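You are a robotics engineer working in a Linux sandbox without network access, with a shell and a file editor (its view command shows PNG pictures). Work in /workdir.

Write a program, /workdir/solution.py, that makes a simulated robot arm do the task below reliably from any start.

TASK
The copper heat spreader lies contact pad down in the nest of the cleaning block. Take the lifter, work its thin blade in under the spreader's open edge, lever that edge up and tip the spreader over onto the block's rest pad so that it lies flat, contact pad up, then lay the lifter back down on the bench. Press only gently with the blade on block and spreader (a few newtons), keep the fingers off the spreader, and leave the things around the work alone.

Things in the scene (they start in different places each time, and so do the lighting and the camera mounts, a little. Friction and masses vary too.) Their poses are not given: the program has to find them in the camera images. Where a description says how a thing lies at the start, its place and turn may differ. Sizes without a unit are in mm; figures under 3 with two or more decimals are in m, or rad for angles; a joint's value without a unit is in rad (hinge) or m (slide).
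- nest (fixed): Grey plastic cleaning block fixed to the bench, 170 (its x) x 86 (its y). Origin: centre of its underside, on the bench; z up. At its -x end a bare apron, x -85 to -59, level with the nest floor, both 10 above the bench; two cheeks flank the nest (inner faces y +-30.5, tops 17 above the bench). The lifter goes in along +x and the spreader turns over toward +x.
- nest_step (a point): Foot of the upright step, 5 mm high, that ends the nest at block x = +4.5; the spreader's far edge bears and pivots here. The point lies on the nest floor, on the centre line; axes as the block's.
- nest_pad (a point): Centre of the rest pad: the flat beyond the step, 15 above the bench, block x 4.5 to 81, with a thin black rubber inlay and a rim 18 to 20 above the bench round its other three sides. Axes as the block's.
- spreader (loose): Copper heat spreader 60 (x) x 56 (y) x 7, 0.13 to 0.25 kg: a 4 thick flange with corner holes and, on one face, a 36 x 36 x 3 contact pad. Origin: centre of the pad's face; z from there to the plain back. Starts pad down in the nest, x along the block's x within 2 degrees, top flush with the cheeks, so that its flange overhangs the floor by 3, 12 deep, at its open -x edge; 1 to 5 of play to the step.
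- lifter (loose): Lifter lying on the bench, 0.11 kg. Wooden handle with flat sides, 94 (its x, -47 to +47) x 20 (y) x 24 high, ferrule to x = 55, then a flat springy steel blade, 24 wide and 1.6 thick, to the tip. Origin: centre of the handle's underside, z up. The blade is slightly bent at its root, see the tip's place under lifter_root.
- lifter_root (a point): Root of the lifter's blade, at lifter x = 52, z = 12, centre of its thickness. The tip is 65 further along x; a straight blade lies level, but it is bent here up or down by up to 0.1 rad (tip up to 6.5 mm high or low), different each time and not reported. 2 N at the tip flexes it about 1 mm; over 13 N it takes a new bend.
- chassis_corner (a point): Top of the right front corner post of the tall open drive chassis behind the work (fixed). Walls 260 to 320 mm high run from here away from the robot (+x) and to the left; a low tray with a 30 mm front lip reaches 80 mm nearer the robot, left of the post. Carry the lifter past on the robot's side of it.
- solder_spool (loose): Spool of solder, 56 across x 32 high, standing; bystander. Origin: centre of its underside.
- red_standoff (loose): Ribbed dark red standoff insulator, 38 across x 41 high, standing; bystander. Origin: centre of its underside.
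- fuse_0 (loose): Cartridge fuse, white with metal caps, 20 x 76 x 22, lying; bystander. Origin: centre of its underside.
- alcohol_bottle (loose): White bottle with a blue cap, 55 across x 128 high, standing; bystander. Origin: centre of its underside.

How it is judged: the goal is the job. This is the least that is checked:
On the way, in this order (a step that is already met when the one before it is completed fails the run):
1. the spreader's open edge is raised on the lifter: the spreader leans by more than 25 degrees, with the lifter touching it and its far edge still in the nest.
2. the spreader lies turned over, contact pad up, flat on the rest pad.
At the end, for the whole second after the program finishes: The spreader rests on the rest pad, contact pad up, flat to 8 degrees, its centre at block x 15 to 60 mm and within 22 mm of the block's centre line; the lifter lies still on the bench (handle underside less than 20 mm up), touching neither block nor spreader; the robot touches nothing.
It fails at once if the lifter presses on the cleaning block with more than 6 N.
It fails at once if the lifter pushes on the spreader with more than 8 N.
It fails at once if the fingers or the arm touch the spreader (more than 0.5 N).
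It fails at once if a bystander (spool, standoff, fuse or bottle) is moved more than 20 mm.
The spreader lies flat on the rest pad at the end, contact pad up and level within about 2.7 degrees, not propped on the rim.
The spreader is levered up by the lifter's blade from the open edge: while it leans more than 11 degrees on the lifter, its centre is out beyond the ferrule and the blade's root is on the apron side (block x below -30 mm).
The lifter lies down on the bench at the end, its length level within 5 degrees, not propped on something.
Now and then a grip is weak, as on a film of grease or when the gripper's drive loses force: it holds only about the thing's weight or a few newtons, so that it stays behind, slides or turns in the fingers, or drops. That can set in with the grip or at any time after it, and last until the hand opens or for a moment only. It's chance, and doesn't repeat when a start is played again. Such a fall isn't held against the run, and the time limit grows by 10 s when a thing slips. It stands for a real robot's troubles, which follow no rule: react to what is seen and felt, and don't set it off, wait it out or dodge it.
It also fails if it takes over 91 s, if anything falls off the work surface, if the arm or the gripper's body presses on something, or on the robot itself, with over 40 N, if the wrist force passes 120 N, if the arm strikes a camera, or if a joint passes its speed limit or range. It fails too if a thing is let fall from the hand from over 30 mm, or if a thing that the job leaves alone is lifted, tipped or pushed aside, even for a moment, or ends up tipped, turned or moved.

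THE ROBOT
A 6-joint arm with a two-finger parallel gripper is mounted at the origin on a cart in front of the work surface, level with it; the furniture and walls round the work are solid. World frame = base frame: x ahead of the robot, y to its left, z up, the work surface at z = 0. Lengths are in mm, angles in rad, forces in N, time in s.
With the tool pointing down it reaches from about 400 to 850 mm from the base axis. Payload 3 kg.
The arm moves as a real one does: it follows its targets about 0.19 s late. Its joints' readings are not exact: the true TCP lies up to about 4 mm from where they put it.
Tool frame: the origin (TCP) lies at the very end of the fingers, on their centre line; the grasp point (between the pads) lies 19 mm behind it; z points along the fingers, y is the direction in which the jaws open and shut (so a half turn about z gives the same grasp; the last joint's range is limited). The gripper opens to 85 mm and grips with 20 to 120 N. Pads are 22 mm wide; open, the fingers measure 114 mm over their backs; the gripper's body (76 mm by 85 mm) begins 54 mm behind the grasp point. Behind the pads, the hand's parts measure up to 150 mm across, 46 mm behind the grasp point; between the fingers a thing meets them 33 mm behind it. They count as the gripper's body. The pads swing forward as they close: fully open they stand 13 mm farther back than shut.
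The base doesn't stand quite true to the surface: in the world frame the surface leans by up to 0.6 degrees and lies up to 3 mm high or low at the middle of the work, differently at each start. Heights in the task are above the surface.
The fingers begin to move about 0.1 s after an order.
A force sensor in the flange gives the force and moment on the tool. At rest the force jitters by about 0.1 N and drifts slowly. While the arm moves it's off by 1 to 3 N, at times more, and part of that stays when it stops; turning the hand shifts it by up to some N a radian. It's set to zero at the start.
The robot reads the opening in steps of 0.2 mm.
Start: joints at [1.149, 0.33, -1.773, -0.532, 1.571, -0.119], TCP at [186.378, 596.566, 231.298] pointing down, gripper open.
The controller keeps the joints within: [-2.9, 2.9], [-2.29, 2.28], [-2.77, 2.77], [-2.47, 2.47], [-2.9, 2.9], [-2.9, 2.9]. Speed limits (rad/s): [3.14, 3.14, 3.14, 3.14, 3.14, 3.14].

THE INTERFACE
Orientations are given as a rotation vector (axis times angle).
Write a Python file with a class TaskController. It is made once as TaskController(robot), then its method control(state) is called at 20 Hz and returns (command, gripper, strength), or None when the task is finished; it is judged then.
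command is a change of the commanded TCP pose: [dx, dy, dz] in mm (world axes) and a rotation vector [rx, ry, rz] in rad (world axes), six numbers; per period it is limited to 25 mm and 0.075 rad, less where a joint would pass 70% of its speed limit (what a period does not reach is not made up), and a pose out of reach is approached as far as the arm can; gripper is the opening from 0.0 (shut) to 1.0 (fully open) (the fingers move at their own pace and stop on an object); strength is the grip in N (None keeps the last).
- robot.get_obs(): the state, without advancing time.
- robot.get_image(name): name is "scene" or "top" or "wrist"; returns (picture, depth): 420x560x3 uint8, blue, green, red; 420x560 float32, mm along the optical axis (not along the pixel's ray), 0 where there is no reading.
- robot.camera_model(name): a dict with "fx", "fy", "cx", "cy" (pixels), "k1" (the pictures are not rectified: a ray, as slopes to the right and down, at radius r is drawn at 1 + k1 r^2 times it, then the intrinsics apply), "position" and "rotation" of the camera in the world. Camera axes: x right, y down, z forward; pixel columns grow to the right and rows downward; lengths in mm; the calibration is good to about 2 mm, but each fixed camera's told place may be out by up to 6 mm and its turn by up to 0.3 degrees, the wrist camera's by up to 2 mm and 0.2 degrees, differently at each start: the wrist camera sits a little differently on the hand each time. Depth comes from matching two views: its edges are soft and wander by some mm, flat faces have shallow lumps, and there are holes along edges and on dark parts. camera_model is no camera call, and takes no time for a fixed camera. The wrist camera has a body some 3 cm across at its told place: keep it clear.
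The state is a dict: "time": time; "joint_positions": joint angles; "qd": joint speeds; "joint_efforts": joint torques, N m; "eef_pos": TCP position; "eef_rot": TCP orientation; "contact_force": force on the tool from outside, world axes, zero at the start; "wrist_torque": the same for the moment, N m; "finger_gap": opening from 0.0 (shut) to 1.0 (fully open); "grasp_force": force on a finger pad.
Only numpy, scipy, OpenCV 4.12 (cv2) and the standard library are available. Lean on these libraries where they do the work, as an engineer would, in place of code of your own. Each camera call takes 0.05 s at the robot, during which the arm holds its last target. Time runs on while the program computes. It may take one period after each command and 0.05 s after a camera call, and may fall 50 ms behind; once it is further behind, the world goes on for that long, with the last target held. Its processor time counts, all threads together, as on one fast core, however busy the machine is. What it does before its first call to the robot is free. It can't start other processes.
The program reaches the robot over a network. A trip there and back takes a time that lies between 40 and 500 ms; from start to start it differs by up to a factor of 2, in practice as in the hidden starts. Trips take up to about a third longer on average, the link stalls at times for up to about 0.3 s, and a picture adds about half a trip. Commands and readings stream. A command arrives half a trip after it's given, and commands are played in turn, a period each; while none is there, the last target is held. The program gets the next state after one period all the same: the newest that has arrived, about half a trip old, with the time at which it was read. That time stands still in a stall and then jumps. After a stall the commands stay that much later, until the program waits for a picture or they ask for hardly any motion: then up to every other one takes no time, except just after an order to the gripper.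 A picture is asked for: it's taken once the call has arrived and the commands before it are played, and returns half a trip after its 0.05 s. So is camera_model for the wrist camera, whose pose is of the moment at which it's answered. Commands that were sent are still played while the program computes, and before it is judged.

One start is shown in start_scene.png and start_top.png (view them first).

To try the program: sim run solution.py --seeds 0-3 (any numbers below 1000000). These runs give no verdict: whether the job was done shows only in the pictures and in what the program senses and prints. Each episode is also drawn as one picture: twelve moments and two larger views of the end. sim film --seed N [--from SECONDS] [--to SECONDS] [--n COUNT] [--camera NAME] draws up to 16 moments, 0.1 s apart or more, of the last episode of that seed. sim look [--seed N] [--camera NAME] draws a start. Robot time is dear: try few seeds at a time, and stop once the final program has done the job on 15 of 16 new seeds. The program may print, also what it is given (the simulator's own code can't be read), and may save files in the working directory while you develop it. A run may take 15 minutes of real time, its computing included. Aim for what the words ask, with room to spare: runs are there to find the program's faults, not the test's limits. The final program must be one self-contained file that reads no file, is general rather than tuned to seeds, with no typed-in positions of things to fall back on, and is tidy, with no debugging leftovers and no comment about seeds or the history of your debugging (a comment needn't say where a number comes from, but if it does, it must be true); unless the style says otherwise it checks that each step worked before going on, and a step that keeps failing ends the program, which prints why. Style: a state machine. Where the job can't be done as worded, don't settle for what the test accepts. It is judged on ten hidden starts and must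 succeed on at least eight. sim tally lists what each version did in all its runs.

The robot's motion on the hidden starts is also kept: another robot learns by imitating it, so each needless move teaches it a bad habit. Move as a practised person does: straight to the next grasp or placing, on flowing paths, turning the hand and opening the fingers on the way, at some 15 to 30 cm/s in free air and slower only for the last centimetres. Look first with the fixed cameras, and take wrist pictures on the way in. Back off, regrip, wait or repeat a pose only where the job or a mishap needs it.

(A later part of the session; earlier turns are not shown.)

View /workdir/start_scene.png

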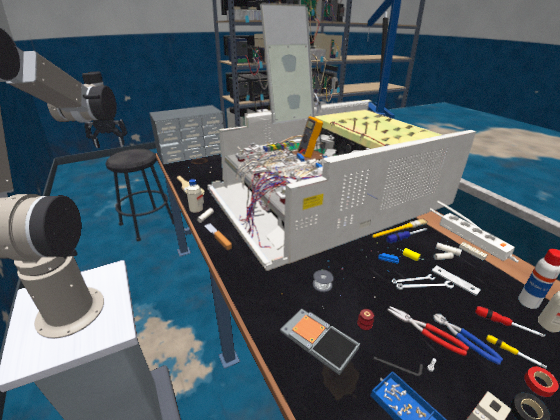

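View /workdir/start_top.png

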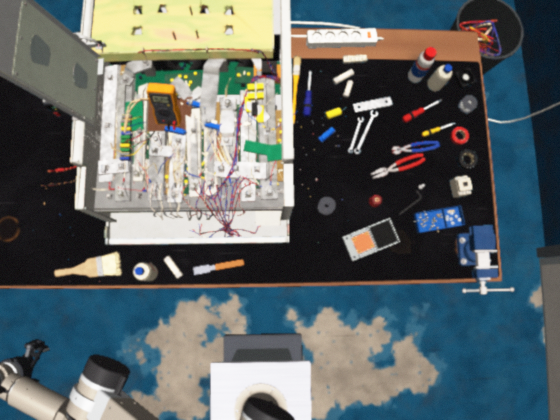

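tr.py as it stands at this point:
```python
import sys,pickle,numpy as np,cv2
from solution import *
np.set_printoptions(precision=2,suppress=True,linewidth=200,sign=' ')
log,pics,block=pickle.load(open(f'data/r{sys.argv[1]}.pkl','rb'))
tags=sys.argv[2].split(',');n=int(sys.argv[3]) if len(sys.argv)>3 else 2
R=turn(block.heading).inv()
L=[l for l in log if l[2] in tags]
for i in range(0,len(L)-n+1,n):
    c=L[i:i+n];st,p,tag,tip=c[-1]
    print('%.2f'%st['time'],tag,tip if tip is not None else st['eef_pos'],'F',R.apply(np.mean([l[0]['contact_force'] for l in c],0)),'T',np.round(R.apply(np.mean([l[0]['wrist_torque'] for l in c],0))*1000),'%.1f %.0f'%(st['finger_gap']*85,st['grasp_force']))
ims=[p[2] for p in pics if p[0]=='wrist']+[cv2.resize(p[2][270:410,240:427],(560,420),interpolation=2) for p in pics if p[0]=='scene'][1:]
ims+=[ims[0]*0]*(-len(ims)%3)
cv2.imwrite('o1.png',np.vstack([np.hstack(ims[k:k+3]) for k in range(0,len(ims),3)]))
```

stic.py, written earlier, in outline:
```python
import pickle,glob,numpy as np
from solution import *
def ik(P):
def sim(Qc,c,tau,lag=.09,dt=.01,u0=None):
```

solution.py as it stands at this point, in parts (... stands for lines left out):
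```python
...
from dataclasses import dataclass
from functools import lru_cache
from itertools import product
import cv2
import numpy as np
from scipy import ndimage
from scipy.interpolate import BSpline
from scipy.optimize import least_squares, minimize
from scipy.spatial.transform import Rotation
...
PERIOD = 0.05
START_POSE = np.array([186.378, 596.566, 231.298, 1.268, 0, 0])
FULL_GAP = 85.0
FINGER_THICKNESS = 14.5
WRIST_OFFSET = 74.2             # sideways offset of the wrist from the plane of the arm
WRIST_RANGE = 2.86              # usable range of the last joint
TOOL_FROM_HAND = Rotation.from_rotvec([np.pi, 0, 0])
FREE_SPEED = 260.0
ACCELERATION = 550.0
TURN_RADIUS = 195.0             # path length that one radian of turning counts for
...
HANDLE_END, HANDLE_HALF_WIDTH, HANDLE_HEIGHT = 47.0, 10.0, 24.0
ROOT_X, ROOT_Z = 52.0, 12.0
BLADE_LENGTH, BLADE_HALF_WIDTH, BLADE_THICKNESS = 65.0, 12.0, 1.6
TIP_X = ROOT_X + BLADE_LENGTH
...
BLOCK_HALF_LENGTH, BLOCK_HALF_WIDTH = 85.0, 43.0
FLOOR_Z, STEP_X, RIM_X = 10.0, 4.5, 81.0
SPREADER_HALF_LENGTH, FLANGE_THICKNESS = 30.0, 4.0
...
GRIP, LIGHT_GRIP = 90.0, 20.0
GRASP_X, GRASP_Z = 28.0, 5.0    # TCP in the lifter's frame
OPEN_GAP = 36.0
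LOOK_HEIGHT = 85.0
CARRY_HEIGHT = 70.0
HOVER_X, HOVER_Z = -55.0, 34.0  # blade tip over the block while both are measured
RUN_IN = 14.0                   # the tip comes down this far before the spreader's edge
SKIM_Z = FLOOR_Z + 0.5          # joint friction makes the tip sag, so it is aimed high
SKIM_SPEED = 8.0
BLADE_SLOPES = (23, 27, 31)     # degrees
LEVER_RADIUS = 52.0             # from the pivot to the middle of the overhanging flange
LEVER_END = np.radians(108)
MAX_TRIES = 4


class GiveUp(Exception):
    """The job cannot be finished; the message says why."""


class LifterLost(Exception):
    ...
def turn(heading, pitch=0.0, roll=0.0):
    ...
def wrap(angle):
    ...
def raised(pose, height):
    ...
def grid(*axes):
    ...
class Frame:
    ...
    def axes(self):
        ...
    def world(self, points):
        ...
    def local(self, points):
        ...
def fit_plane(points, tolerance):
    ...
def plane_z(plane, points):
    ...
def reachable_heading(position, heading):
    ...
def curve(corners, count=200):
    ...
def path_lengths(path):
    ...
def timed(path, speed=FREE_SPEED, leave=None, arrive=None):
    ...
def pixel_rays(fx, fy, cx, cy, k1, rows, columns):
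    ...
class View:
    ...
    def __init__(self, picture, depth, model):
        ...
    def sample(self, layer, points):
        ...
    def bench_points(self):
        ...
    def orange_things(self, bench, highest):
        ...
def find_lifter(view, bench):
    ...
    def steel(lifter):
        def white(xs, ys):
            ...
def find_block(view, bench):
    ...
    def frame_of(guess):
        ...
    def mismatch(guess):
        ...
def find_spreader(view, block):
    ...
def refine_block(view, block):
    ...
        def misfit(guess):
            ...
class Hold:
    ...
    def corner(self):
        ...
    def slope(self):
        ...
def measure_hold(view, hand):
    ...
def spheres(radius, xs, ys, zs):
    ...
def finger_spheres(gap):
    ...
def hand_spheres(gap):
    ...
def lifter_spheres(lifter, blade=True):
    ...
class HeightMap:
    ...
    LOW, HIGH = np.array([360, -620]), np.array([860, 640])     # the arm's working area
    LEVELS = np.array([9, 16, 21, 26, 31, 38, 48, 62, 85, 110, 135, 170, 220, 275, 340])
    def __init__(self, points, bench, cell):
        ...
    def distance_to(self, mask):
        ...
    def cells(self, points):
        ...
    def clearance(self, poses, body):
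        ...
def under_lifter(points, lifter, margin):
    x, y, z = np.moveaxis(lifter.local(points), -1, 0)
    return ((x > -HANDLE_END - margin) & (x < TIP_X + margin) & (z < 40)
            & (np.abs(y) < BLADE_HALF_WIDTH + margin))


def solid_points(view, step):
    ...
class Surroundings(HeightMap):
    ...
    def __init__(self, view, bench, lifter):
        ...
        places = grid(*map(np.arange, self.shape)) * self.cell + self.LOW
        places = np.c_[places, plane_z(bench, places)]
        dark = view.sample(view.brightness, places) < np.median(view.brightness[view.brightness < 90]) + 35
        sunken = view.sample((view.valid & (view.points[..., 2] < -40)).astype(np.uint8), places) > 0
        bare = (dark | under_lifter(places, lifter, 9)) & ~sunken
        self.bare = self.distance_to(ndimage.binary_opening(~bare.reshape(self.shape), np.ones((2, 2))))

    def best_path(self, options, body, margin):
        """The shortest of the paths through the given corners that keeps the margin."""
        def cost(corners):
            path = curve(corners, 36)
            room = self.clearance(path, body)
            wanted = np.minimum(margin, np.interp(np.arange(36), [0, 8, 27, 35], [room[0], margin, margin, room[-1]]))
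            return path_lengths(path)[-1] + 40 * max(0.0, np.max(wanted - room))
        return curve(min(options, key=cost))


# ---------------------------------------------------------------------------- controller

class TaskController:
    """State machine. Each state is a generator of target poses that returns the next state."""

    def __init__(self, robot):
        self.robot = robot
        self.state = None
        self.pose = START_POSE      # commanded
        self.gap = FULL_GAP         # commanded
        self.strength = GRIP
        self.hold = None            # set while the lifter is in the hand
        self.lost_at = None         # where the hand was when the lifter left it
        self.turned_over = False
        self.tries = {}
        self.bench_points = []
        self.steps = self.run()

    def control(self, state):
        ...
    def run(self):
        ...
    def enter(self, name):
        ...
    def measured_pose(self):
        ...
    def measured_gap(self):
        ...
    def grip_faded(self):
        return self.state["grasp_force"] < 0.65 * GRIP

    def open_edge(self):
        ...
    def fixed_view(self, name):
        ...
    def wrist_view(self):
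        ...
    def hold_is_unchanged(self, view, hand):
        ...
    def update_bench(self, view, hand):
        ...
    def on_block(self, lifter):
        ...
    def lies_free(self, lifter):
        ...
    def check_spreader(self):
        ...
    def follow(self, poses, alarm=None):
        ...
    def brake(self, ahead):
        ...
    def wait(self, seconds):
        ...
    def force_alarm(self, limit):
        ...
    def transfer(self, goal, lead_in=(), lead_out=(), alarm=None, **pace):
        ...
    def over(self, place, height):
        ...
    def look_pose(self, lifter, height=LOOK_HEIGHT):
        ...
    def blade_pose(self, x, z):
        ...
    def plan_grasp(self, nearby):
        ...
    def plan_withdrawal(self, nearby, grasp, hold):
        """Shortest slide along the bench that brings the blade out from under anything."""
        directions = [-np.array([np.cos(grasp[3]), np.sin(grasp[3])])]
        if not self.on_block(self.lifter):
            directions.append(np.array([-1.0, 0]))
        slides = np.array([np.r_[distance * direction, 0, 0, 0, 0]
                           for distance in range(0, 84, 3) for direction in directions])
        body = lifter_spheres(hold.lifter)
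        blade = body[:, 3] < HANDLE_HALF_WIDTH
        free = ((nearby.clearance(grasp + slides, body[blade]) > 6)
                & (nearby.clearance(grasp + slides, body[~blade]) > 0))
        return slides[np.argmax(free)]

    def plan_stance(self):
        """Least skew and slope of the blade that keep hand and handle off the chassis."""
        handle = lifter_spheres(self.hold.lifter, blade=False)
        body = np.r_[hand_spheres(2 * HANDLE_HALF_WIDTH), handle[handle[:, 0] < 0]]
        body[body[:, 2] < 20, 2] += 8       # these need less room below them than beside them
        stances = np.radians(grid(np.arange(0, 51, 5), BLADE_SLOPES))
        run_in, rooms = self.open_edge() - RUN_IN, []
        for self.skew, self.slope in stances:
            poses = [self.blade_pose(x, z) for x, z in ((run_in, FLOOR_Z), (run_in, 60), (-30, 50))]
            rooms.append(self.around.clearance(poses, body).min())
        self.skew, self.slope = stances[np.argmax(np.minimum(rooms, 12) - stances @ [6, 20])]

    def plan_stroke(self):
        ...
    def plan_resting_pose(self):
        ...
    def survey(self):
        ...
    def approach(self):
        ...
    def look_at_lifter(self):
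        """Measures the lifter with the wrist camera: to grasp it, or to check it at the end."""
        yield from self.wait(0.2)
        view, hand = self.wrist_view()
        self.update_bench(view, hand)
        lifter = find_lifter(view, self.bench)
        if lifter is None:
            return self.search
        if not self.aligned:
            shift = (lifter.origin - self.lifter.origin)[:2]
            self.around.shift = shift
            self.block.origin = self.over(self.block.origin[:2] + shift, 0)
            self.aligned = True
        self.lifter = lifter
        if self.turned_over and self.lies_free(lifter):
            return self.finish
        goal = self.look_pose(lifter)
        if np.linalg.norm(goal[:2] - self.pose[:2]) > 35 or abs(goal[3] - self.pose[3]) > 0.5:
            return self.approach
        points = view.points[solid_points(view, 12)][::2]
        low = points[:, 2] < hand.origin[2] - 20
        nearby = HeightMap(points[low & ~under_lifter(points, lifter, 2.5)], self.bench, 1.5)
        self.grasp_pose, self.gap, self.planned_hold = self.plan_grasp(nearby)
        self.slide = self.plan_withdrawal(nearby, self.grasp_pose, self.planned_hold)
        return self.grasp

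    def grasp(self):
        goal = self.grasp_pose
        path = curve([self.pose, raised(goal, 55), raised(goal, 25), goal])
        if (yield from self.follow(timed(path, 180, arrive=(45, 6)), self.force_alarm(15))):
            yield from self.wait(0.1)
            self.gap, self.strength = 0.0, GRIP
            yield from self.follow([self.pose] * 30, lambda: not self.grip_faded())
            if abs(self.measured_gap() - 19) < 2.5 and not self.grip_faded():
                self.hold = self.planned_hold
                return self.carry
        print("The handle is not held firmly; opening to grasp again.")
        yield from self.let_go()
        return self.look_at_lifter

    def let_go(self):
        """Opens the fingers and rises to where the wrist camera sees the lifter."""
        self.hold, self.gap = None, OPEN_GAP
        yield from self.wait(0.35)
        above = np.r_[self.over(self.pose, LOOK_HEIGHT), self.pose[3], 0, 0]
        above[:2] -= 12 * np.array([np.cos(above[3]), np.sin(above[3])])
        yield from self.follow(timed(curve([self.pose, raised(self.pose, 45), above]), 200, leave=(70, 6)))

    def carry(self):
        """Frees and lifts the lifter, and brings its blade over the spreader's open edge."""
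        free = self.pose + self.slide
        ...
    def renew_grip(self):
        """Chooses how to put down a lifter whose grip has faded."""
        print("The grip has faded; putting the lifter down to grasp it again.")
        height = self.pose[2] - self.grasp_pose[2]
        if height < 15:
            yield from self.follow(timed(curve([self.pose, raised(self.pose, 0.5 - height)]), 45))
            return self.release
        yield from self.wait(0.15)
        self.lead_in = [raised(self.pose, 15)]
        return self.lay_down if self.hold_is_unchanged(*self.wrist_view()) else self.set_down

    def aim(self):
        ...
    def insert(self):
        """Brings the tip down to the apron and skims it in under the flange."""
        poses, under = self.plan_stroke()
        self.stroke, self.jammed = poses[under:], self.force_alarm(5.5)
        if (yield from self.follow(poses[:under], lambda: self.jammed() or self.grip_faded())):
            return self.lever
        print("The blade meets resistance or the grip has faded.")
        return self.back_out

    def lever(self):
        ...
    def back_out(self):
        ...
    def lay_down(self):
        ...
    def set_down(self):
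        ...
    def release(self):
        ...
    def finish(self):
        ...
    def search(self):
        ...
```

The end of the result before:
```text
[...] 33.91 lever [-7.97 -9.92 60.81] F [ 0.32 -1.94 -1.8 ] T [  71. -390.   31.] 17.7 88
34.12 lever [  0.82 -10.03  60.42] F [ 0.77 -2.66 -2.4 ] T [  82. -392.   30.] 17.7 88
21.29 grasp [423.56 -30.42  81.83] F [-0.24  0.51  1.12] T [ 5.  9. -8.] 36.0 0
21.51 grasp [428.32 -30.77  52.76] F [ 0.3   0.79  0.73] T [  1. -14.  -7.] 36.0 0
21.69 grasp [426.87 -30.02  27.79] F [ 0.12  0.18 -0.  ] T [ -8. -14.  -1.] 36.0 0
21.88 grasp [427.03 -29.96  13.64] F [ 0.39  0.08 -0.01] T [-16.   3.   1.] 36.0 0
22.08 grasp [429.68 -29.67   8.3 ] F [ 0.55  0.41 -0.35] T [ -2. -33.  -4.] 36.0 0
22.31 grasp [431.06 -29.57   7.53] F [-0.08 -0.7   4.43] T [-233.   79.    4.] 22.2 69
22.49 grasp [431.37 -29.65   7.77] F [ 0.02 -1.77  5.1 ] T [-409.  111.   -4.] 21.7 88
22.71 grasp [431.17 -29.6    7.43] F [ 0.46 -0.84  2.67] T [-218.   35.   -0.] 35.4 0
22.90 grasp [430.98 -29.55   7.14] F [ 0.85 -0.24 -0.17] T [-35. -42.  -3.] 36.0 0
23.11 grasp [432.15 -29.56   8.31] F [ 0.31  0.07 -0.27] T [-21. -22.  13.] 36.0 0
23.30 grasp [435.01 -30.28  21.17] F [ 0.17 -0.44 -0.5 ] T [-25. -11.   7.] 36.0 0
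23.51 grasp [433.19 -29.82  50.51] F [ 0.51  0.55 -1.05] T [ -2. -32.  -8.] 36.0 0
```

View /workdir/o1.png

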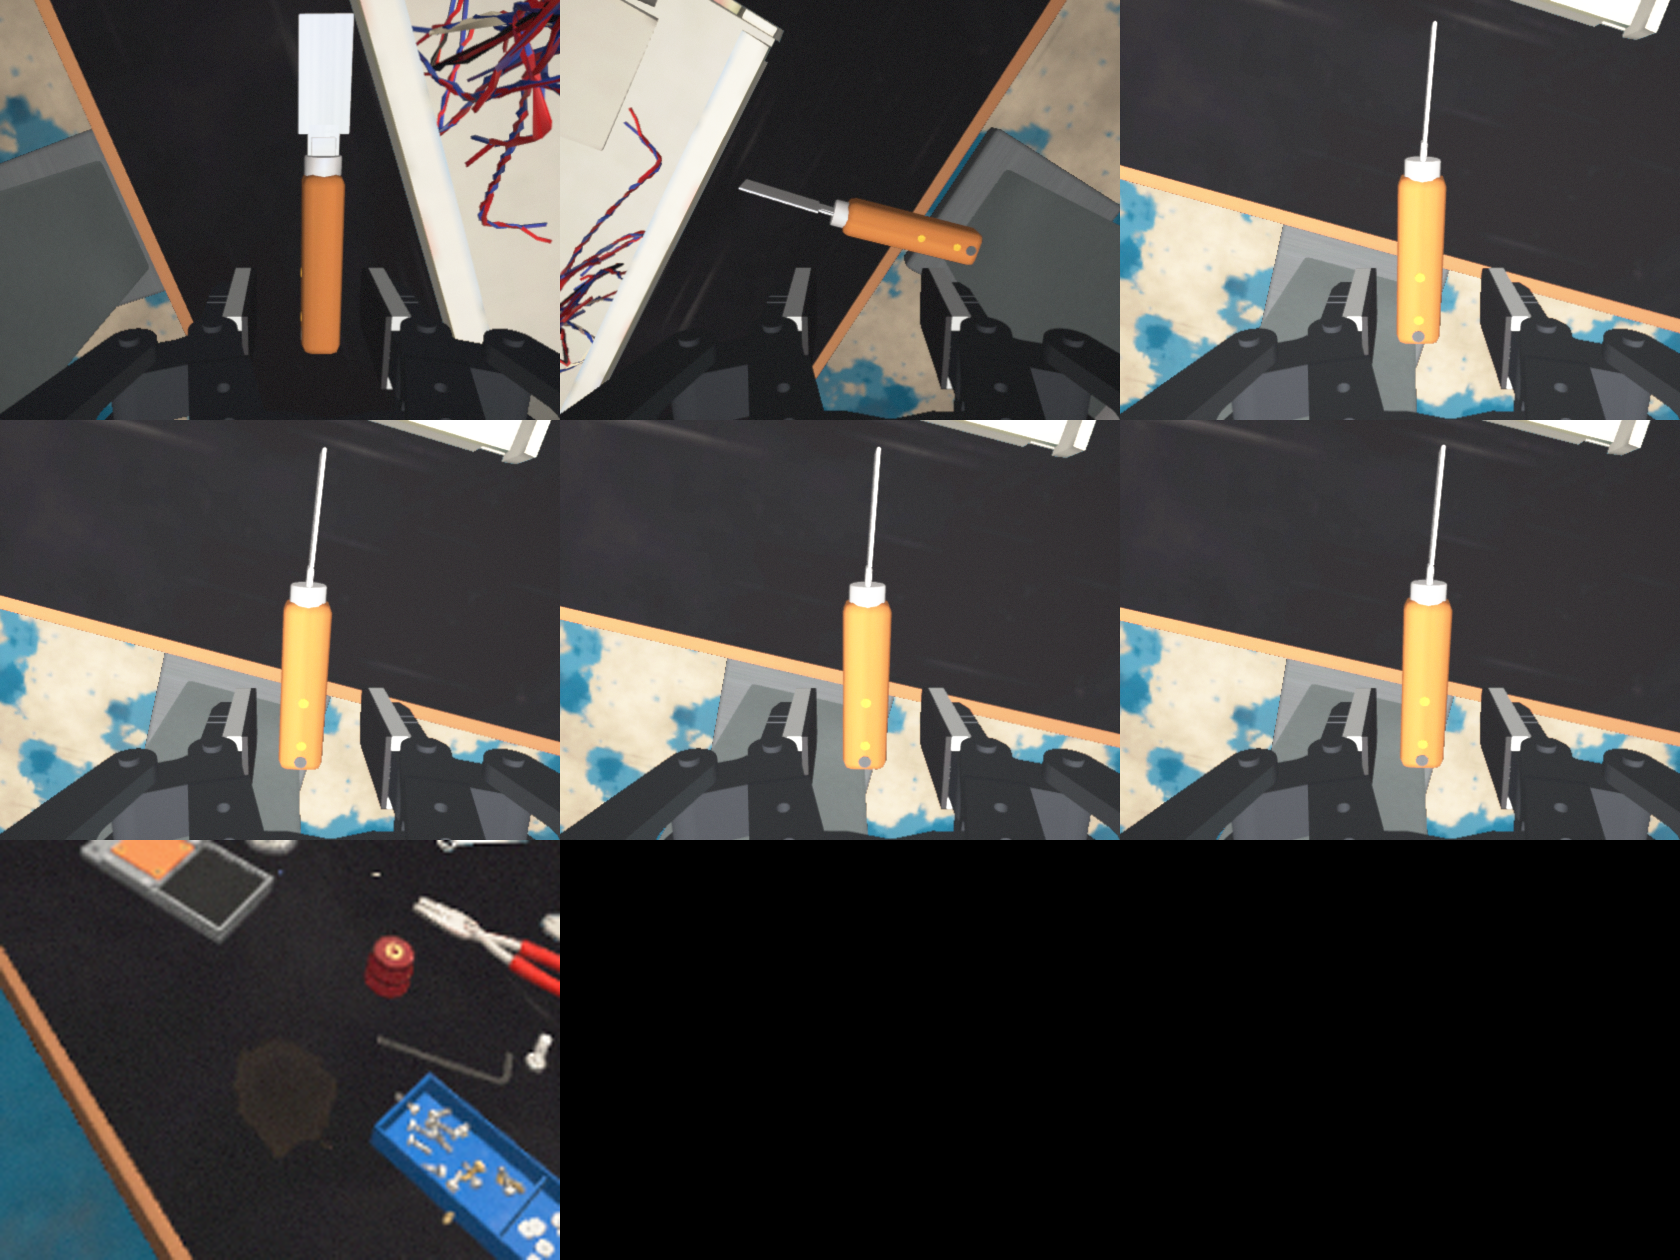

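```bash
cd /workdir; cat > sl.py <<'E'
import sys,pickle,glob,numpy as np
from solution import *
np.set_printoptions(precision=1,suppress=True,linewidth=200,sign=' ')
for f in sorted(glob.glob('data/r*.pkl')):
    log,pics,block=pickle.load(open(f,'rb'))
    for p in pics:
        if p[0]!='wrist' or not hasattr(p[5],'roll'): continue
        v=View(p[2],p[3],p[4])
        if p[1]=='aim' and any(k in f for k in('3942','3886','3977')):
            h=measure_hold(v,p[5]);print('   aim',f,h.lifter.origin,'%.4f'%h.lifter.pitch)
        if p[1]!='look_at_lifter': continue
        b=fit_plane(v.bench_points(),1.5);L=find_lifter(v,b)
        if L is None: print(f,'none');continue
        pts=v.points[solid_points(v,12)];l=L.local(pts);k=(l[:,2]>9)&(l[:,2]<30)&~under_lifter(pts,L,2.5)&under_lifter(pts,L,10)
        own=l[(l[:,2]>9)&(l[:,2]<30)&(np.abs(l[:,1])<8)&(np.abs(l[:,0]-35)<95)]
        if 0<k.sum()<400: print(f,k.sum(),l[k].min(0),l[k].max(0),'own',own[:,0].min().round(1),own[:,0].max().round(1))
E
python3 sl.py; python3 tr.py 3977_713 carry,aim,renew_grip 2 | tail -22 | awk '{print $1,$2,$(NF-1),$NF}' | tr '\n' ';'
```

```text
data/r3805_331.pkl 2 [-56.   12.6  11. ] [-52.7  14.6  26.9] own -45.5 118.7
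data/r3805_331.pkl 13 [-31.6 -10.6   9.1] [ 119.9   21.9   25.6] own -43.9 119.9
data/r3805_354.pkl 11 [-56.3  17.3   9.6] [-14.   20.6  23.2] own -47.2 117.1
data/r3805_354.pkl 9 [-44.9  19.4  10. ] [-2.4 21.6 27.1] own -48.1 118.4
data/r3886_450.pkl 7 [-22.  -21.   24.4] [-16.9 -20.   29. ] own -45.3 112.9
   aim data/r3886_450.pkl [-28.1   1.   -4.8] 0.0087
data/r3886_450.pkl 7 [-32.5  21.8  17.7] [-22.6  21.9  28. ] own -47.4 112.4
   aim data/r3886_450.pkl [-28.3   0.9  -6.4] 0.0073
data/r3886_450.pkl 3 [-29.2  21.4  15.1] [-23.9  21.9  17.7] own -45.6 111.6
   aim data/r3942_387.pkl [-29.6  -0.5  -5.5] 0.0040
   aim data/r3942_387.pkl [-27.4  -0.5  -5.9] 0.0015
data/r3942_387.pkl 6 [-21.4   5.3  10.3] [ 119.5   22.    25.8] own -44.6 119.5
data/r3965_366.pkl 80 [-56.7 -21.9  10.5] [-51.4   3.8  22.4] own -60.0 116.0
data/r3965_366.pkl 8 [-36.7  21.2  21.8] [-6.7 22.  25.7] own -46.6 117.4
data/r3966_410.pkl 1 [-10.4  21.5  14.8] [-10.4  21.5  14.8] own -45.8 118.9
   aim data/r3977_713.pkl [-29.9   0.9  -5.1] 0.0007
data/r3977_713.pkl 9 [ 119.7    1.4    9.4] [ 120.     5.5   11.5] own -44.9 120.0
   aim data/r3977_713.pkl [-28.4   0.9  -5.9] 0.0009
data/r3977_713.pkl 25 [119.5  -9.8   9.9] [ 119.9   11.2   12.2] own -44.8 119.9
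   aim data/r3977_713.pkl [-26.3   0.9  -3.7] 0.0199
data/r3977_713.pkl 7 [119.5  -8.5   9.4] [ 120.1   10.7   10.2] own -45.3 120.0
   aim data/r3977_713.pkl [-24.4   0.9  -1.9] 0.0341
data/r3977_713.pkl 37 [-38.3 -12.2   9.1] [ 120.2   21.5   23.4] own -46.1 120.0
data/r3997_397.pkl 284 [-57.  -22.    9.1] [ -2.8 -18.1  29.7] own -45.3 117.7
data/r4013_333.pkl 2 [-50.1  -7.   16.4] [-50.1  -6.4  16.5] own -50.1 115.3
data/r4013_333.pkl 3 [-51.1  -8.3  13.5] [-50.9   9.8  15.7] own -51.1 115.8
data/r4013_333.pkl 2 [-51.7   4.3  13.1] [-49.7   4.9  16.1] own -51.7 115.6
data/r4013_333.pkl 4 [-51.5  -6.9  12.9] [-49.5   8.4  15.8] own -51.1 116.1
data/r4024_676.pkl 4 [119.6  -0.5   9.5] [ 119.7    3.1   10.4] own -45.4 119.7
data/r4061_470.pkl 3 [119.7 -12.2   9. ] [119.7  -6.3   9.6] own -44.5 119.7
data/r4061_470.pkl 21 [-40.5 -11.2   9.2] [ 119.9   18.7   24.7] own -45.3 119.9
data/r4083_561.pkl 9 [-37.3   1.3   9.3] [ 119.9   21.6   25.8] own -44.3 119.9
data/r4089_570.pkl 8 [-38.  -19.9   9. ] [ -1.  -16.3  19.8] own -44.6 118.6
data/r4117_313.pkl 10 [-52.2  18.7   9.3] [-23.3  19.8  22.2] own -45.3 110.8
data/r4153_527.pkl 1 [119.5 -11.3   9.8] [119.5 -11.3   9.8] own -47.1 119.2
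data/r4184_600.pkl 9 [-56.3  17.7  15.1] [-7.6 20.6 29.7] own -46.8 118.9
data/r4185_399.pkl 2 [-12.2  21.5  21.1] [-7.3 21.7 25.8] own -44.0 117.8
data/r4219_488.pkl 52 [-56.4 -12.5   9.3] [ 120.4   21.9   29.2] own -44.9 120.4
data/r4247_226.pkl 1 [ 119.5    6.     9.5] [ 119.5    6.     9.5] own -48.1 119.5
data/r4247_226.pkl 38 [-50.2  -9.2   9.2] [ 120.2   22.    29.3] own -50.2 120.2
data/r4319_192.pkl 5 [-53.1   6.2   9.5] [-22.4  20.7  22.7] own -53.1 117.0
data/r4319_192.pkl 4 [-35.2  21.1   9.7] [-4.  22.  13.6] own -44.1 118.1
data/r4358_570.pkl 8 [-37.8  17.9  16.9] [  0.4  19.   25.5] own -45.8 119.2
24.53 aim 19.0 88;24.64 aim 19.0 88;24.73 renew_grip 19.0 88;25.16 renew_grip 19.0 88;30.63 carry 18.1 88;30.74 carry 18.1 88;30.83 carry 18.1 88;30.93 carry 18.1 88;31.04 carry 19.4 88;31.12 carry 19.4 88;31.23 carry 19.4 88;31.33 carry 19.4 88;31.43 carry 19.4 88;31.53 carry 19.4 88;31.64 carry 19.4 88;31.73 carry 19.4 88;31.83 carry 19.4 88;31.94 aim 19.4 88;32.03 aim 19.4 88;32.14 aim 19.4 88;32.24 aim 19.4 88;32.66 renew_grip 19.4 88;
```

```bash
cd /workdir; python3 - <<'E'
s=open('solution.py').read()
def R(a,b):
    global s
    assert s.count(a)==1,(s.count(a),a)
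    s=s.replace(a,b)
def B(a,b,new):
    global s
    i=s.index(a);j=s.index(b,i) if b else len(s);s=s[:i]+new+s[j:]
B("    def best_path(self","\n\n# ---------------------------------------------------------------------------- controller",'''    def best_path(self, options, body, margin):
        """Of the paths through the given corners, the best trade of length against clearance."""
        def cost(corners):
            path = curve(corners, 60)
            along = path_lengths(path)
            shortfall = np.maximum(margin - self.clearance(path, body), 0)
            return along[-1] + 0.05 * np.sum(shortfall ** 2 * np.gradient(along))
        return curve(min(options, key=cost))
''')
R("(x > -HANDLE_END - margin) & (x < TIP_X + margin)","(x > -HANDLE_END - margin - 3) & (x < TIP_X + margin + 3)")
R('''        points = view.points[solid_points(view, 12)][::2]
        low = points[:, 2] < hand.origin[2] - 20
        nearby = HeightMap(points[low & ~under_lifter(points, lifter, 2.5)], self.bench, 1.5)
''','''        fingers = cv2.dilate((view.valid & (view.points[..., 2] > hand.origin[2] - 15)).astype(np.uint8), np.ones((11, 11)))
        points = view.points[solid_points(view, 12) & (fingers == 0)][::2]
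        nearby = HeightMap(points[~under_lifter(points, lifter, 2.5)], self.bench, 1.5)
''')
B("        slides = np.array([np.r_[distance","    def plan_stance",'''        lifter = lifter_spheres(hold.lifter)
        thin = lifter[:, 3] < HANDLE_HALF_WIDTH
        blade, rest = lifter[thin], np.r_[lifter[~thin], finger_spheres(2 * HANDLE_HALF_WIDTH)]
        found = []
        for direction in directions:
            slides = np.outer(np.arange(0, 84, 3), np.r_[direction, 0, 0, 0, 0])
            room = nearby.clearance(grasp + slides, rest)
            passable = np.logical_and.accumulate(room >= min(room[0] - 1, 2))
            found += list(slides[passable & (nearby.clearance(grasp + slides, blade) > 6)][:1])
        return min(found, key=np.linalg.norm, default=np.zeros(6))

''')
R("MAX_TRIES = 4","MAX_TRIES = 6                   # of one step\nMAX_RENEWALS = 2                # of a grip that is weak although the lifter sits still")
R('''        return self.state["grasp_force"] < 0.65 * GRIP
''','''        """True if the grip is too weak to go on. Once new grips have not helped, less will do."""
        return self.state["grasp_force"] < (0.65 * GRIP if self.renewals < MAX_RENEWALS else 5)
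''')
R("        self.tries = {}\n","        self.tries = {}\n        self.renewals = 0\n")
R('''        height = self.pose[2] - self.grasp_pose[2]
''','''        self.renewals += 1
        height = self.pose[2] - self.grasp_pose[2]
''')
B("    def grasp(self):","    def let_go(self):",'''    def grasp(self):
        goal, on_its_side = self.grasp_pose, False
        path = curve([self.pose, raised(goal, 55), raised(goal, 25), goal])
        if (yield from self.follow(timed(path, 180, arrive=(45, 6)), self.force_alarm(15))):
            yield from self.wait(0.1)
            self.gap, self.strength = 0.0, GRIP
            firm = not (yield from self.follow([self.pose] * 30, lambda: self.state["grasp_force"] > 0.8 * GRIP))
            gap = self.measured_gap()
            on_its_side = firm and abs(gap - HANDLE_HEIGHT) < 3
            if 16 < gap < 21 and not self.grip_faded():
                self.hold = self.planned_hold
                return self.carry
            self.renewals += not firm
        print("The handle is not held properly; opening the fingers.")
        yield from self.let_go()
        if on_its_side and self.lifter.origin[2] - plane_z(self.bench, self.lifter.origin) < -2:
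            raise GiveUp("the lifter lies on its side, and its blade cannot be used on edge")
        return self.look_at_lifter

''')
R('''        print("The blade meets resistance or the grip has faded.")
''','''        print("The grip has faded." if self.grip_faded() else "The blade meets resistance.")
        self.renewals += self.grip_faded()
''')
open('solution.py','w').write(s)
E
cat > mc.py <<'E'
import pickle,time
from stic import *
np.set_printoptions(precision=2)
d=pickle.load(open('data/c3.pkl','rb'))
class Rb:
    def get_image(s,n): return d[n]
    def camera_model(s,n): return d[n+'_m']
    def get_obs(s): return d['st']
c=TaskController(Rb());c.control(d['st'])
top=c.fixed_view('top');l=c.block.local(top.points);m=(np.abs(l[...,0])<97)&(np.abs(l[...,1])<55)
D=top.depth.copy();D[m]=0;pic=top.picture.copy();pic[m]=25
c.around=Surroundings(View(pic,D,top.model),c.bench,c.lifter)
c.state=dict(d['st'],finger_gap=18/85,grasp_force=88)
rng=np.random.default_rng(0);rows=[]
def play(g):
    P=[c.pose];t=time.time()
    for p in g: c.pose=np.array(p);P.append(c.pose)
    return np.array(P),time.time()-t
def q6(P,Q):
    a4=Q[:,1]-Q[:,2]+Q[:,3];F=Rotation.from_euler('ZYZ',np.c_[Q[:,0],a4,Q[:,4]-np.pi/2]);x=(F.inv()*turn(*P[:,3:].T)).apply([1,0,0]);return -np.unwrap(np.arctan2(x[:,1],x[:,2]))
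for i in range(150):
    while 1:
        L=Frame(c.over(np.array([rng.uniform(438,503),rng.uniform(-150,195)]),0),rng.uniform(-np.pi,np.pi))
        if L.world(grid([-47,47],[-10,10],[0]))[:,0].max()<525: break
    c.block=Frame(c.over(np.array([rng.uniform(465,610),rng.uniform(-435,-205)]),0),np.radians(rng.uniform(-97,-66)))
    if c.block.origin[0]>580 and c.block.origin[1]>-235: c.block.origin[1]=-235
    c.lifter=L;c.pose=START_POSE;c.hold=None
    A,ta=play(c.approach());ca=c.around.clearance(A,hand_spheres(36)).min()
    h=reachable_heading(L.world([28,0,0]),L.heading);g=np.r_[L.world([28,0,5]),h,0,0];c.pose=g;c.hold=Hold(Frame(np.array([-28.,0,-5]),0.))
    c.slide=np.r_[-max(0,L.world(grid([117],[-12,12],[0]))[:,0].max()-526),0,0,0,0,0]
    B,tb=play(c.carry());H=hand_spheres(20);up=B[:,2]>g[2]+30
    cb=c.around.clearance(B[up],H).min();cl=c.around.clearance(B[up],lifter_spheres(c.hold.lifter)).min()
    S,_=c.plan_stroke();cs=c.around.clearance(S,H[H[:,2]>25]).min();c.pose=S[-1];c.lead_in=[]
    E,te=play(c.lay_down());ce=c.around.clearance(E,H[H[:,2]>25]).min()
    P=np.r_[A,np.linspace(A[-1],g,20),B,S,E];Q=ik(P);Q=np.c_[Q,q6(P,Q)];v=np.abs(np.diff(Q,axis=0)).max()/.05
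    rot=(turn(*P[1:,3:].T)*turn(*P[:-1,3:].T).inv()).magnitude().max()
    rows.append([ca,cb,cl,cs,ce,Q[:,2].min(),Q[:,3].min(),np.abs(Q[:,5]).max(),v,rot*100,B[:,0].min(),B[:,2].max(),path_lengths(B)[-1]/path_lengths(B[[0,-1]])[-1],ta,tb,te])
    if min(ca,cb,cs,ce)<8 or cl<4 or v>2.1: print(L.origin,round(L.heading,2),c.block.origin,round(c.block.heading,2),np.degrees(c.skew),np.array(rows[-1][:9]))
r=np.array(rows);print('ca cb cl cs ce q3 q4 q6 v rot xmin zmax detour t t t');print(r.min(0));print(np.median(r,0));print(r.max(0))
E
python3 mc.py
```

```text
[457.48  -4.17  -3.09] -2.96 [ 483.02 -280.76   -2.66] -1.34 0.0 [ 99.52  88.13  37.25  78.78 100.53  -2.62  -1.75   2.78   2.32]
[476.63 -33.42  -2.91] -0.68 [ 594.09 -382.75   -1.65] -1.36 0.0 [38.79 37.95 27.36 49.43 68.93 -2.55 -1.63  0.75  2.12]
[464.3  -81.51  -2.97] -2.57 [ 549.15 -366.3    -2.04] -1.33 0.0 [95.67 81.59 36.99 77.18 82.9  -2.66 -1.67  2.21  2.16]
[450.97 175.03  -3.29] -0.85 [ 480.3  -290.31   -2.67] -1.19 0.0 [ 73.91  50.28  17.52  99.   102.62  -2.46  -1.54   1.03   2.51]
[466.62 179.33  -3.16] -0.0 [ 526.66 -292.35   -2.28] -1.15 0.0 [60.44 45.99 18.54 77.19 73.94 -2.45 -1.57  0.59  2.46]
[499.68   8.72  -2.75] 1.62 [ 537.13 -313.26   -2.18] -1.27 0.0 [37.5  24.74 22.16 79.56 62.88 -2.48 -1.51  1.72  2.25]
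[464.95 103.4   -3.11] 1.33 [ 600.15 -408.57   -1.58] -1.3 0.0 [45.93 30.   20.6  66.03 63.85 -2.44 -1.54  1.23  2.28]
[490.12 168.62  -2.95] -1.47 [ 543.15 -333.17   -2.11] -1.19 0.0 [52.89 25.99 31.97 90.62 74.38 -2.42 -1.47  1.63  2.37]
[442.3  140.25  -3.33] -2.72 [ 514.92 -336.03   -2.35] -1.17 0.0 [101.1   95.37  50.56 107.82  97.3   -2.65  -1.73   2.86   2.5 ]
[480.42 -55.52  -2.86] 1.27 [ 601.85 -405.83   -1.56] -1.23 0.0 [59.02 23.58 23.65 69.15 69.38 -2.56 -1.54  1.51  2.38]
[441.87 -18.63  -3.21] -0.44 [ 535.88 -210.41   -2.27] -1.27 0.0 [68.37 34.79 26.09 29.94 35.57 -2.6  -1.67  0.84  2.29]
[500.3  169.37  -2.87] 1.56 [ 589.8  -378.16   -1.69] -1.62 0.0 [46.36 12.41  2.79 34.45 63.81 -2.29 -1.4   1.34  1.57]
[475.59 -83.03  -2.88] 0.16 [ 540.9  -414.54   -2.07] -1.16 0.0 [ 34.54  56.3   26.19 113.63  92.33  -2.57  -1.66   0.51   2.45]
[450.19  82.02  -3.22] -1.92 [ 548.76 -296.48   -2.1 ] -1.17 0.0 [72.19 60.3  66.61 70.   53.91 -2.55 -1.7   1.9   2.35]
[481.79 -40.28  -2.86] 1.32 [ 531.75 -318.28   -2.22] -1.27 0.0 [62.77 27.58 26.94 85.09 68.94 -2.54 -1.54  1.53  2.28]
[444.03  49.67  -3.25] -1.9 [ 582.18 -322.57   -1.79] -1.16 0.0 [87.27 49.93 68.45 60.81 41.52 -2.6  -1.73  1.81  2.29]
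[449.89 182.24  -3.3 ] 1.89 [ 534.78 -247.89   -2.25] -1.37 0.0 [69.97 33.15 24.23 32.35 67.45 -2.43 -1.55  1.63  2.17]
[458.95 124.84  -3.18] -1.73 [ 517.53 -338.99   -2.32] -1.4 0.0 [56.39 46.71 60.98 90.45 84.79 -2.48 -1.62  1.8   2.12]
[501.31  23.77  -2.75] 1.59 [ 597.51 -325.49   -1.66] -1.23 0.0 [27.36 20.38 22.   43.59 32.47 -2.46 -1.5   1.66  2.15]
[484.25  46.31  -2.91] 2.05 [ 542.16 -247.95   -2.19] -1.15 0.0 [39.02 26.79 33.08 47.51 59.58 -2.49 -1.58  2.08  2.35]
[460.79 -91.    -2.99] -0.68 [ 574.19 -333.98   -1.85] -1.37 0.0 [57.46 45.96 51.94 47.72 45.11 -2.62 -1.6   0.81  2.15]
[446.28 100.51  -3.27] -1.38 [ 492.64 -236.52   -2.61] -1.39 0.0 [62.61 50.   57.19 58.99 59.56 -2.53 -1.65  1.41  2.1 ]
[442.79 -64.99  -3.17] 0.47 [ 522.16 -206.83   -2.39] -1.19 0.0 [85.82 34.   22.15 47.51 32.31 -2.62 -1.66  0.77  2.31]
[447.88  53.54  -3.22] 1.23 [ 484.8  -363.1    -2.58] -1.31 0.0 [ 64.13  34.79  26.98 130.73 125.59  -2.53  -1.63   1.25   2.43]
[ 454.65 -124.93   -3.02] -3.03 [ 549.1  -391.04   -2.02] -1.17 0.0 [115.19 107.81  47.27 102.55 101.92  -2.7   -1.69   2.58   2.42]
[444.99   5.97  -3.2 ] -0.66 [ 498.69 -262.79   -2.54] -1.34 0.0 [77.87 64.13 20.72 63.68 81.36 -2.59 -1.65  0.82  2.21]
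[463.79 -80.25  -2.98] 2.75 [ 478.74 -433.87   -2.57] -1.52 0.0 [ 90.37  43.51  45.26 137.61 108.45  -2.65  -1.7    2.86   2.12]
[501.92 138.78  -2.83] 1.75 [ 593.83 -289.76   -1.72] -1.5 0.0 [50.34 -5.21 12.   25.36 32.46 -2.33 -1.44  1.59  1.71]
[472.34 -71.86  -2.91] 1.74 [ 489.66 -302.24   -2.59] -1.4 0.0 [71.87 33.94 40.3  83.01 94.24 -2.6  -1.61  2.02  2.19]
[452.89  89.88  -3.2 ] 1.23 [ 493.34 -211.48   -2.63] -1.33 0.0 [54.68 42.88 24.62 60.55 40.94 -2.48 -1.58  1.16  2.18]
[461.46  49.03  -3.1 ] 0.17 [ 516.53 -288.39   -2.37] -1.33 0.0 [50.88 39.58 19.68 68.21 72.06 -2.55 -1.68  0.78  2.2 ]
[473.47  61.26  -3.01] 0.7 [ 520.51 -304.87   -2.33] -1.16 0.0 [53.22 42.79 22.09 87.6  83.29 -2.5  -1.62  0.7   2.49]
[438.79  16.64  -3.26] -1.99 [ 605.89 -235.     -1.67] -1.17 20.0 [97.2  17.96 37.23 16.36 44.36 -2.64 -1.76  1.83  2.21]
[477.25  27.73  -2.95] 2.09 [ 559.59 -377.83   -1.94] -1.19 0.0 [49.99 19.58 35.97 85.99 91.88 -2.52 -1.62  2.16  2.35]
[466.58 116.88  -3.11] 0.01 [ 491.59 -366.94   -2.52] -1.38 0.0 [ 53.39  54.22  20.3  119.41 121.26  -2.51  -1.63   0.7    2.27]
[488.44 136.57  -2.94] -1.51 [ 487.08 -389.16   -2.54] -1.46 0.0 [ 31.82  17.87  36.42 118.92 127.79  -2.48  -1.5    1.6    2.17]
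[477.73  79.13  -2.99] 1.01 [ 477.29 -301.16   -2.69] -1.29 0.0 [ 33.54  42.98  20.37  95.21 111.1   -2.45  -1.55   0.97   2.46]
[447.35 108.37  -3.27] 1.06 [ 527.26 -403.54   -2.19] -1.33 0.0 [ 60.14  26.79  25.27 107.08  97.65  -2.47  -1.57   0.96   2.25]
[486.75 -93.44  -2.78] 1.19 [ 516.57 -224.52   -2.42] -1.29 0.0 [46.   26.79 27.07 51.51 46.2  -2.57 -1.52  1.5   2.18]
[455.79 173.62  -3.25] -2.98 [ 491.8  -379.36   -2.51] -1.3 0.0 [ 80.55  31.58  37.51 130.7  131.54  -2.57  -1.64   2.86   2.42]
[477.11 122.39  -3.03] -1.96 [ 510.85 -348.36   -2.37] -1.43 0.0 [42.82 39.58 38.2  94.6  94.4  -2.47 -1.59  2.03  2.1 ]
[438.61 -49.    -3.21] -0.62 [ 605.72 -418.58   -1.52] -1.27 0.0 [72.4  52.34 25.9  71.19 55.2  -2.64 -1.64  0.6   2.32]
[453.97 100.27  -3.2 ] -0.15 [ 486.64 -414.89   -2.52] -1.29 0.0 [ 52.56  54.48  20.48 145.67 126.22  -2.53  -1.65   0.53   2.44]
[450.92 170.68  -3.28] -1.89 [ 546.43 -297.61   -2.11] -1.23 0.0 [77.5  50.   51.29 64.4  54.07 -2.51 -1.62  2.06  2.27]
[468.33 136.31  -3.11] 0.15 [ 603.67 -270.18   -1.66] -1.2 0.0 [52.62  8.4  19.85 14.79 26.56 -2.49 -1.61  0.7   2.23]
[446.09  62.6   -3.24] -1.44 [ 520.85 -395.02   -2.25] -1.28 0.0 [ 67.34  63.37  63.32 112.77 109.97  -2.57  -1.67   1.38   2.35]
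[463.68 122.56  -3.14] -0.22 [ 570.97 -304.8    -1.9 ] -1.16 0.0 [50.85 27.54 20.37 61.13 38.65 -2.51 -1.64  0.62  2.3 ]
[446.04 142.55  -3.3 ] -1.52 [ 500.86 -257.3    -2.53] -1.28 0.0 [69.12 57.41 70.17 65.96 77.65 -2.5  -1.63  1.64  2.32]
[ 492.99 -102.86   -2.72] 1.56 [ 533.12 -360.05   -2.18] -1.3 0.0 [43.95 21.94 37.88 91.95 91.14 -2.57 -1.51  1.88  2.26]
[502.46 167.12  -2.85] -1.32 [ 583.09 -414.37   -1.71] -1.2 0.0 [42.38 23.99 19.5  88.54 68.61 -2.41 -1.45  1.47  2.39]
[488.35 -82.08  -2.77] -1.28 [ 551.36 -353.18   -2.03] -1.29 0.0 [46.37 33.21 42.7  76.01 74.76 -2.58 -1.49  0.94  2.2 ]
[457.4  186.8   -3.24] -0.85 [ 477.11 -283.66   -2.71] -1.31 0.0 [ 69.34  53.05  22.03  86.5  104.71  -2.45  -1.52   1.06   2.43]
[462.2  -77.07  -2.99] -0.57 [ 528.66 -206.08   -2.34] -1.23 0.0 [45.57 47.58 41.13 38.73 32.31 -2.6  -1.63  0.81  2.31]
[459.25  46.8   -3.12] 0.96 [ 491.3  -326.98   -2.55] -1.16 0.0 [ 63.03  46.51  18.8  116.67 101.76  -2.51  -1.58   0.99   2.52]
[439.03 -22.01  -3.23] -1.04 [ 523.81 -235.09   -2.35] -1.46 0.0 [84.54 29.94 42.84 29.15 57.45 -2.63 -1.66  0.99  2.14]
[449.72 116.68  -3.25] -3.04 [ 546.8  -391.01   -2.04] -1.28 0.0 [102.47  77.81  45.59  92.54  96.75  -2.6   -1.73   2.86   2.27]
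[469.16  39.43  -3.03] -1.3 [ 531.2  -424.49   -2.14] -1.25 0.0 [ 52.17  42.63  37.02 113.61  87.44  -2.53  -1.58   1.19   2.36]
[468.89  50.96  -3.04] 1.7 [ 601.44 -308.36   -1.64] -1.19 0.0 [45.15 21.15 34.23 43.18 27.86 -2.5  -1.6   1.71  2.14]
[438.01  16.48  -3.27] 0.68 [ 478.48 -379.32   -2.62] -1.26 0.0 [ 80.23  46.79  17.61 146.94 134.49  -2.58  -1.64   0.78   2.43]
[466.61  76.47  -3.08] -3.06 [ 488.55 -367.42   -2.54] -1.32 0.0 [ 87.19  82.    28.88 128.59 126.29  -2.61  -1.7    2.86   2.38]
[461.19  46.09  -3.1 ] 0.02 [ 555.87 -417.3    -1.94] -1.28 0.0 [52.79 33.94 20.3  97.69 74.15 -2.55 -1.68  0.58  2.27]
[440.99 182.65  -3.38] 0.14 [ 572.61 -312.8    -1.88] -1.25 0.0 [76.23 22.   20.97 60.27 40.09 -2.45 -1.56  0.71  2.16]
[ 474.7  -107.65   -2.87] 0.89 [ 490.05 -245.56   -2.63] -1.32 0.0 [67.51 30.   19.43 66.91 68.11 -2.59 -1.58  1.24  2.28]
[499.09  67.03  -2.8 ] -1.73 [ 545.78 -257.49   -2.15] -1.31 0.0 [29.05 27.39 29.14 33.99 59.17 -2.46 -1.52  1.68  2.15]
[460.25  76.1   -3.13] 2.73 [ 564.3  -350.52   -1.92] -1.2 0.0 [93.24 26.   34.68 74.51 69.02 -2.58 -1.7   2.72  2.3 ]
[456.9  122.59  -3.2 ] -1.41 [ 475.69 -277.85   -2.72] -1.26 0.0 [54.62 44.36 54.61 89.07 99.4  -2.49 -1.6   1.49  2.41]
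ca cb cl cs ce q3 q4 q6 v rot xmin zmax detour t t t
[ 27.36  -5.21   2.79  10.    25.73  -2.71  -1.81   0.51   1.33   5.86 415.18  73.52   1.05   0.02   0.03   0.03]
[ 63.37  30.95  28.17  60.41  64.11  -2.54  -1.61   1.52   2.06   6.67 444.04  77.99   1.16   0.02   0.04   0.03]
[115.19 107.81  70.69 158.66 139.68  -2.29  -1.4    2.86   2.52   6.8  494.74 160.19   1.78   0.02   0.04   0.04]
```

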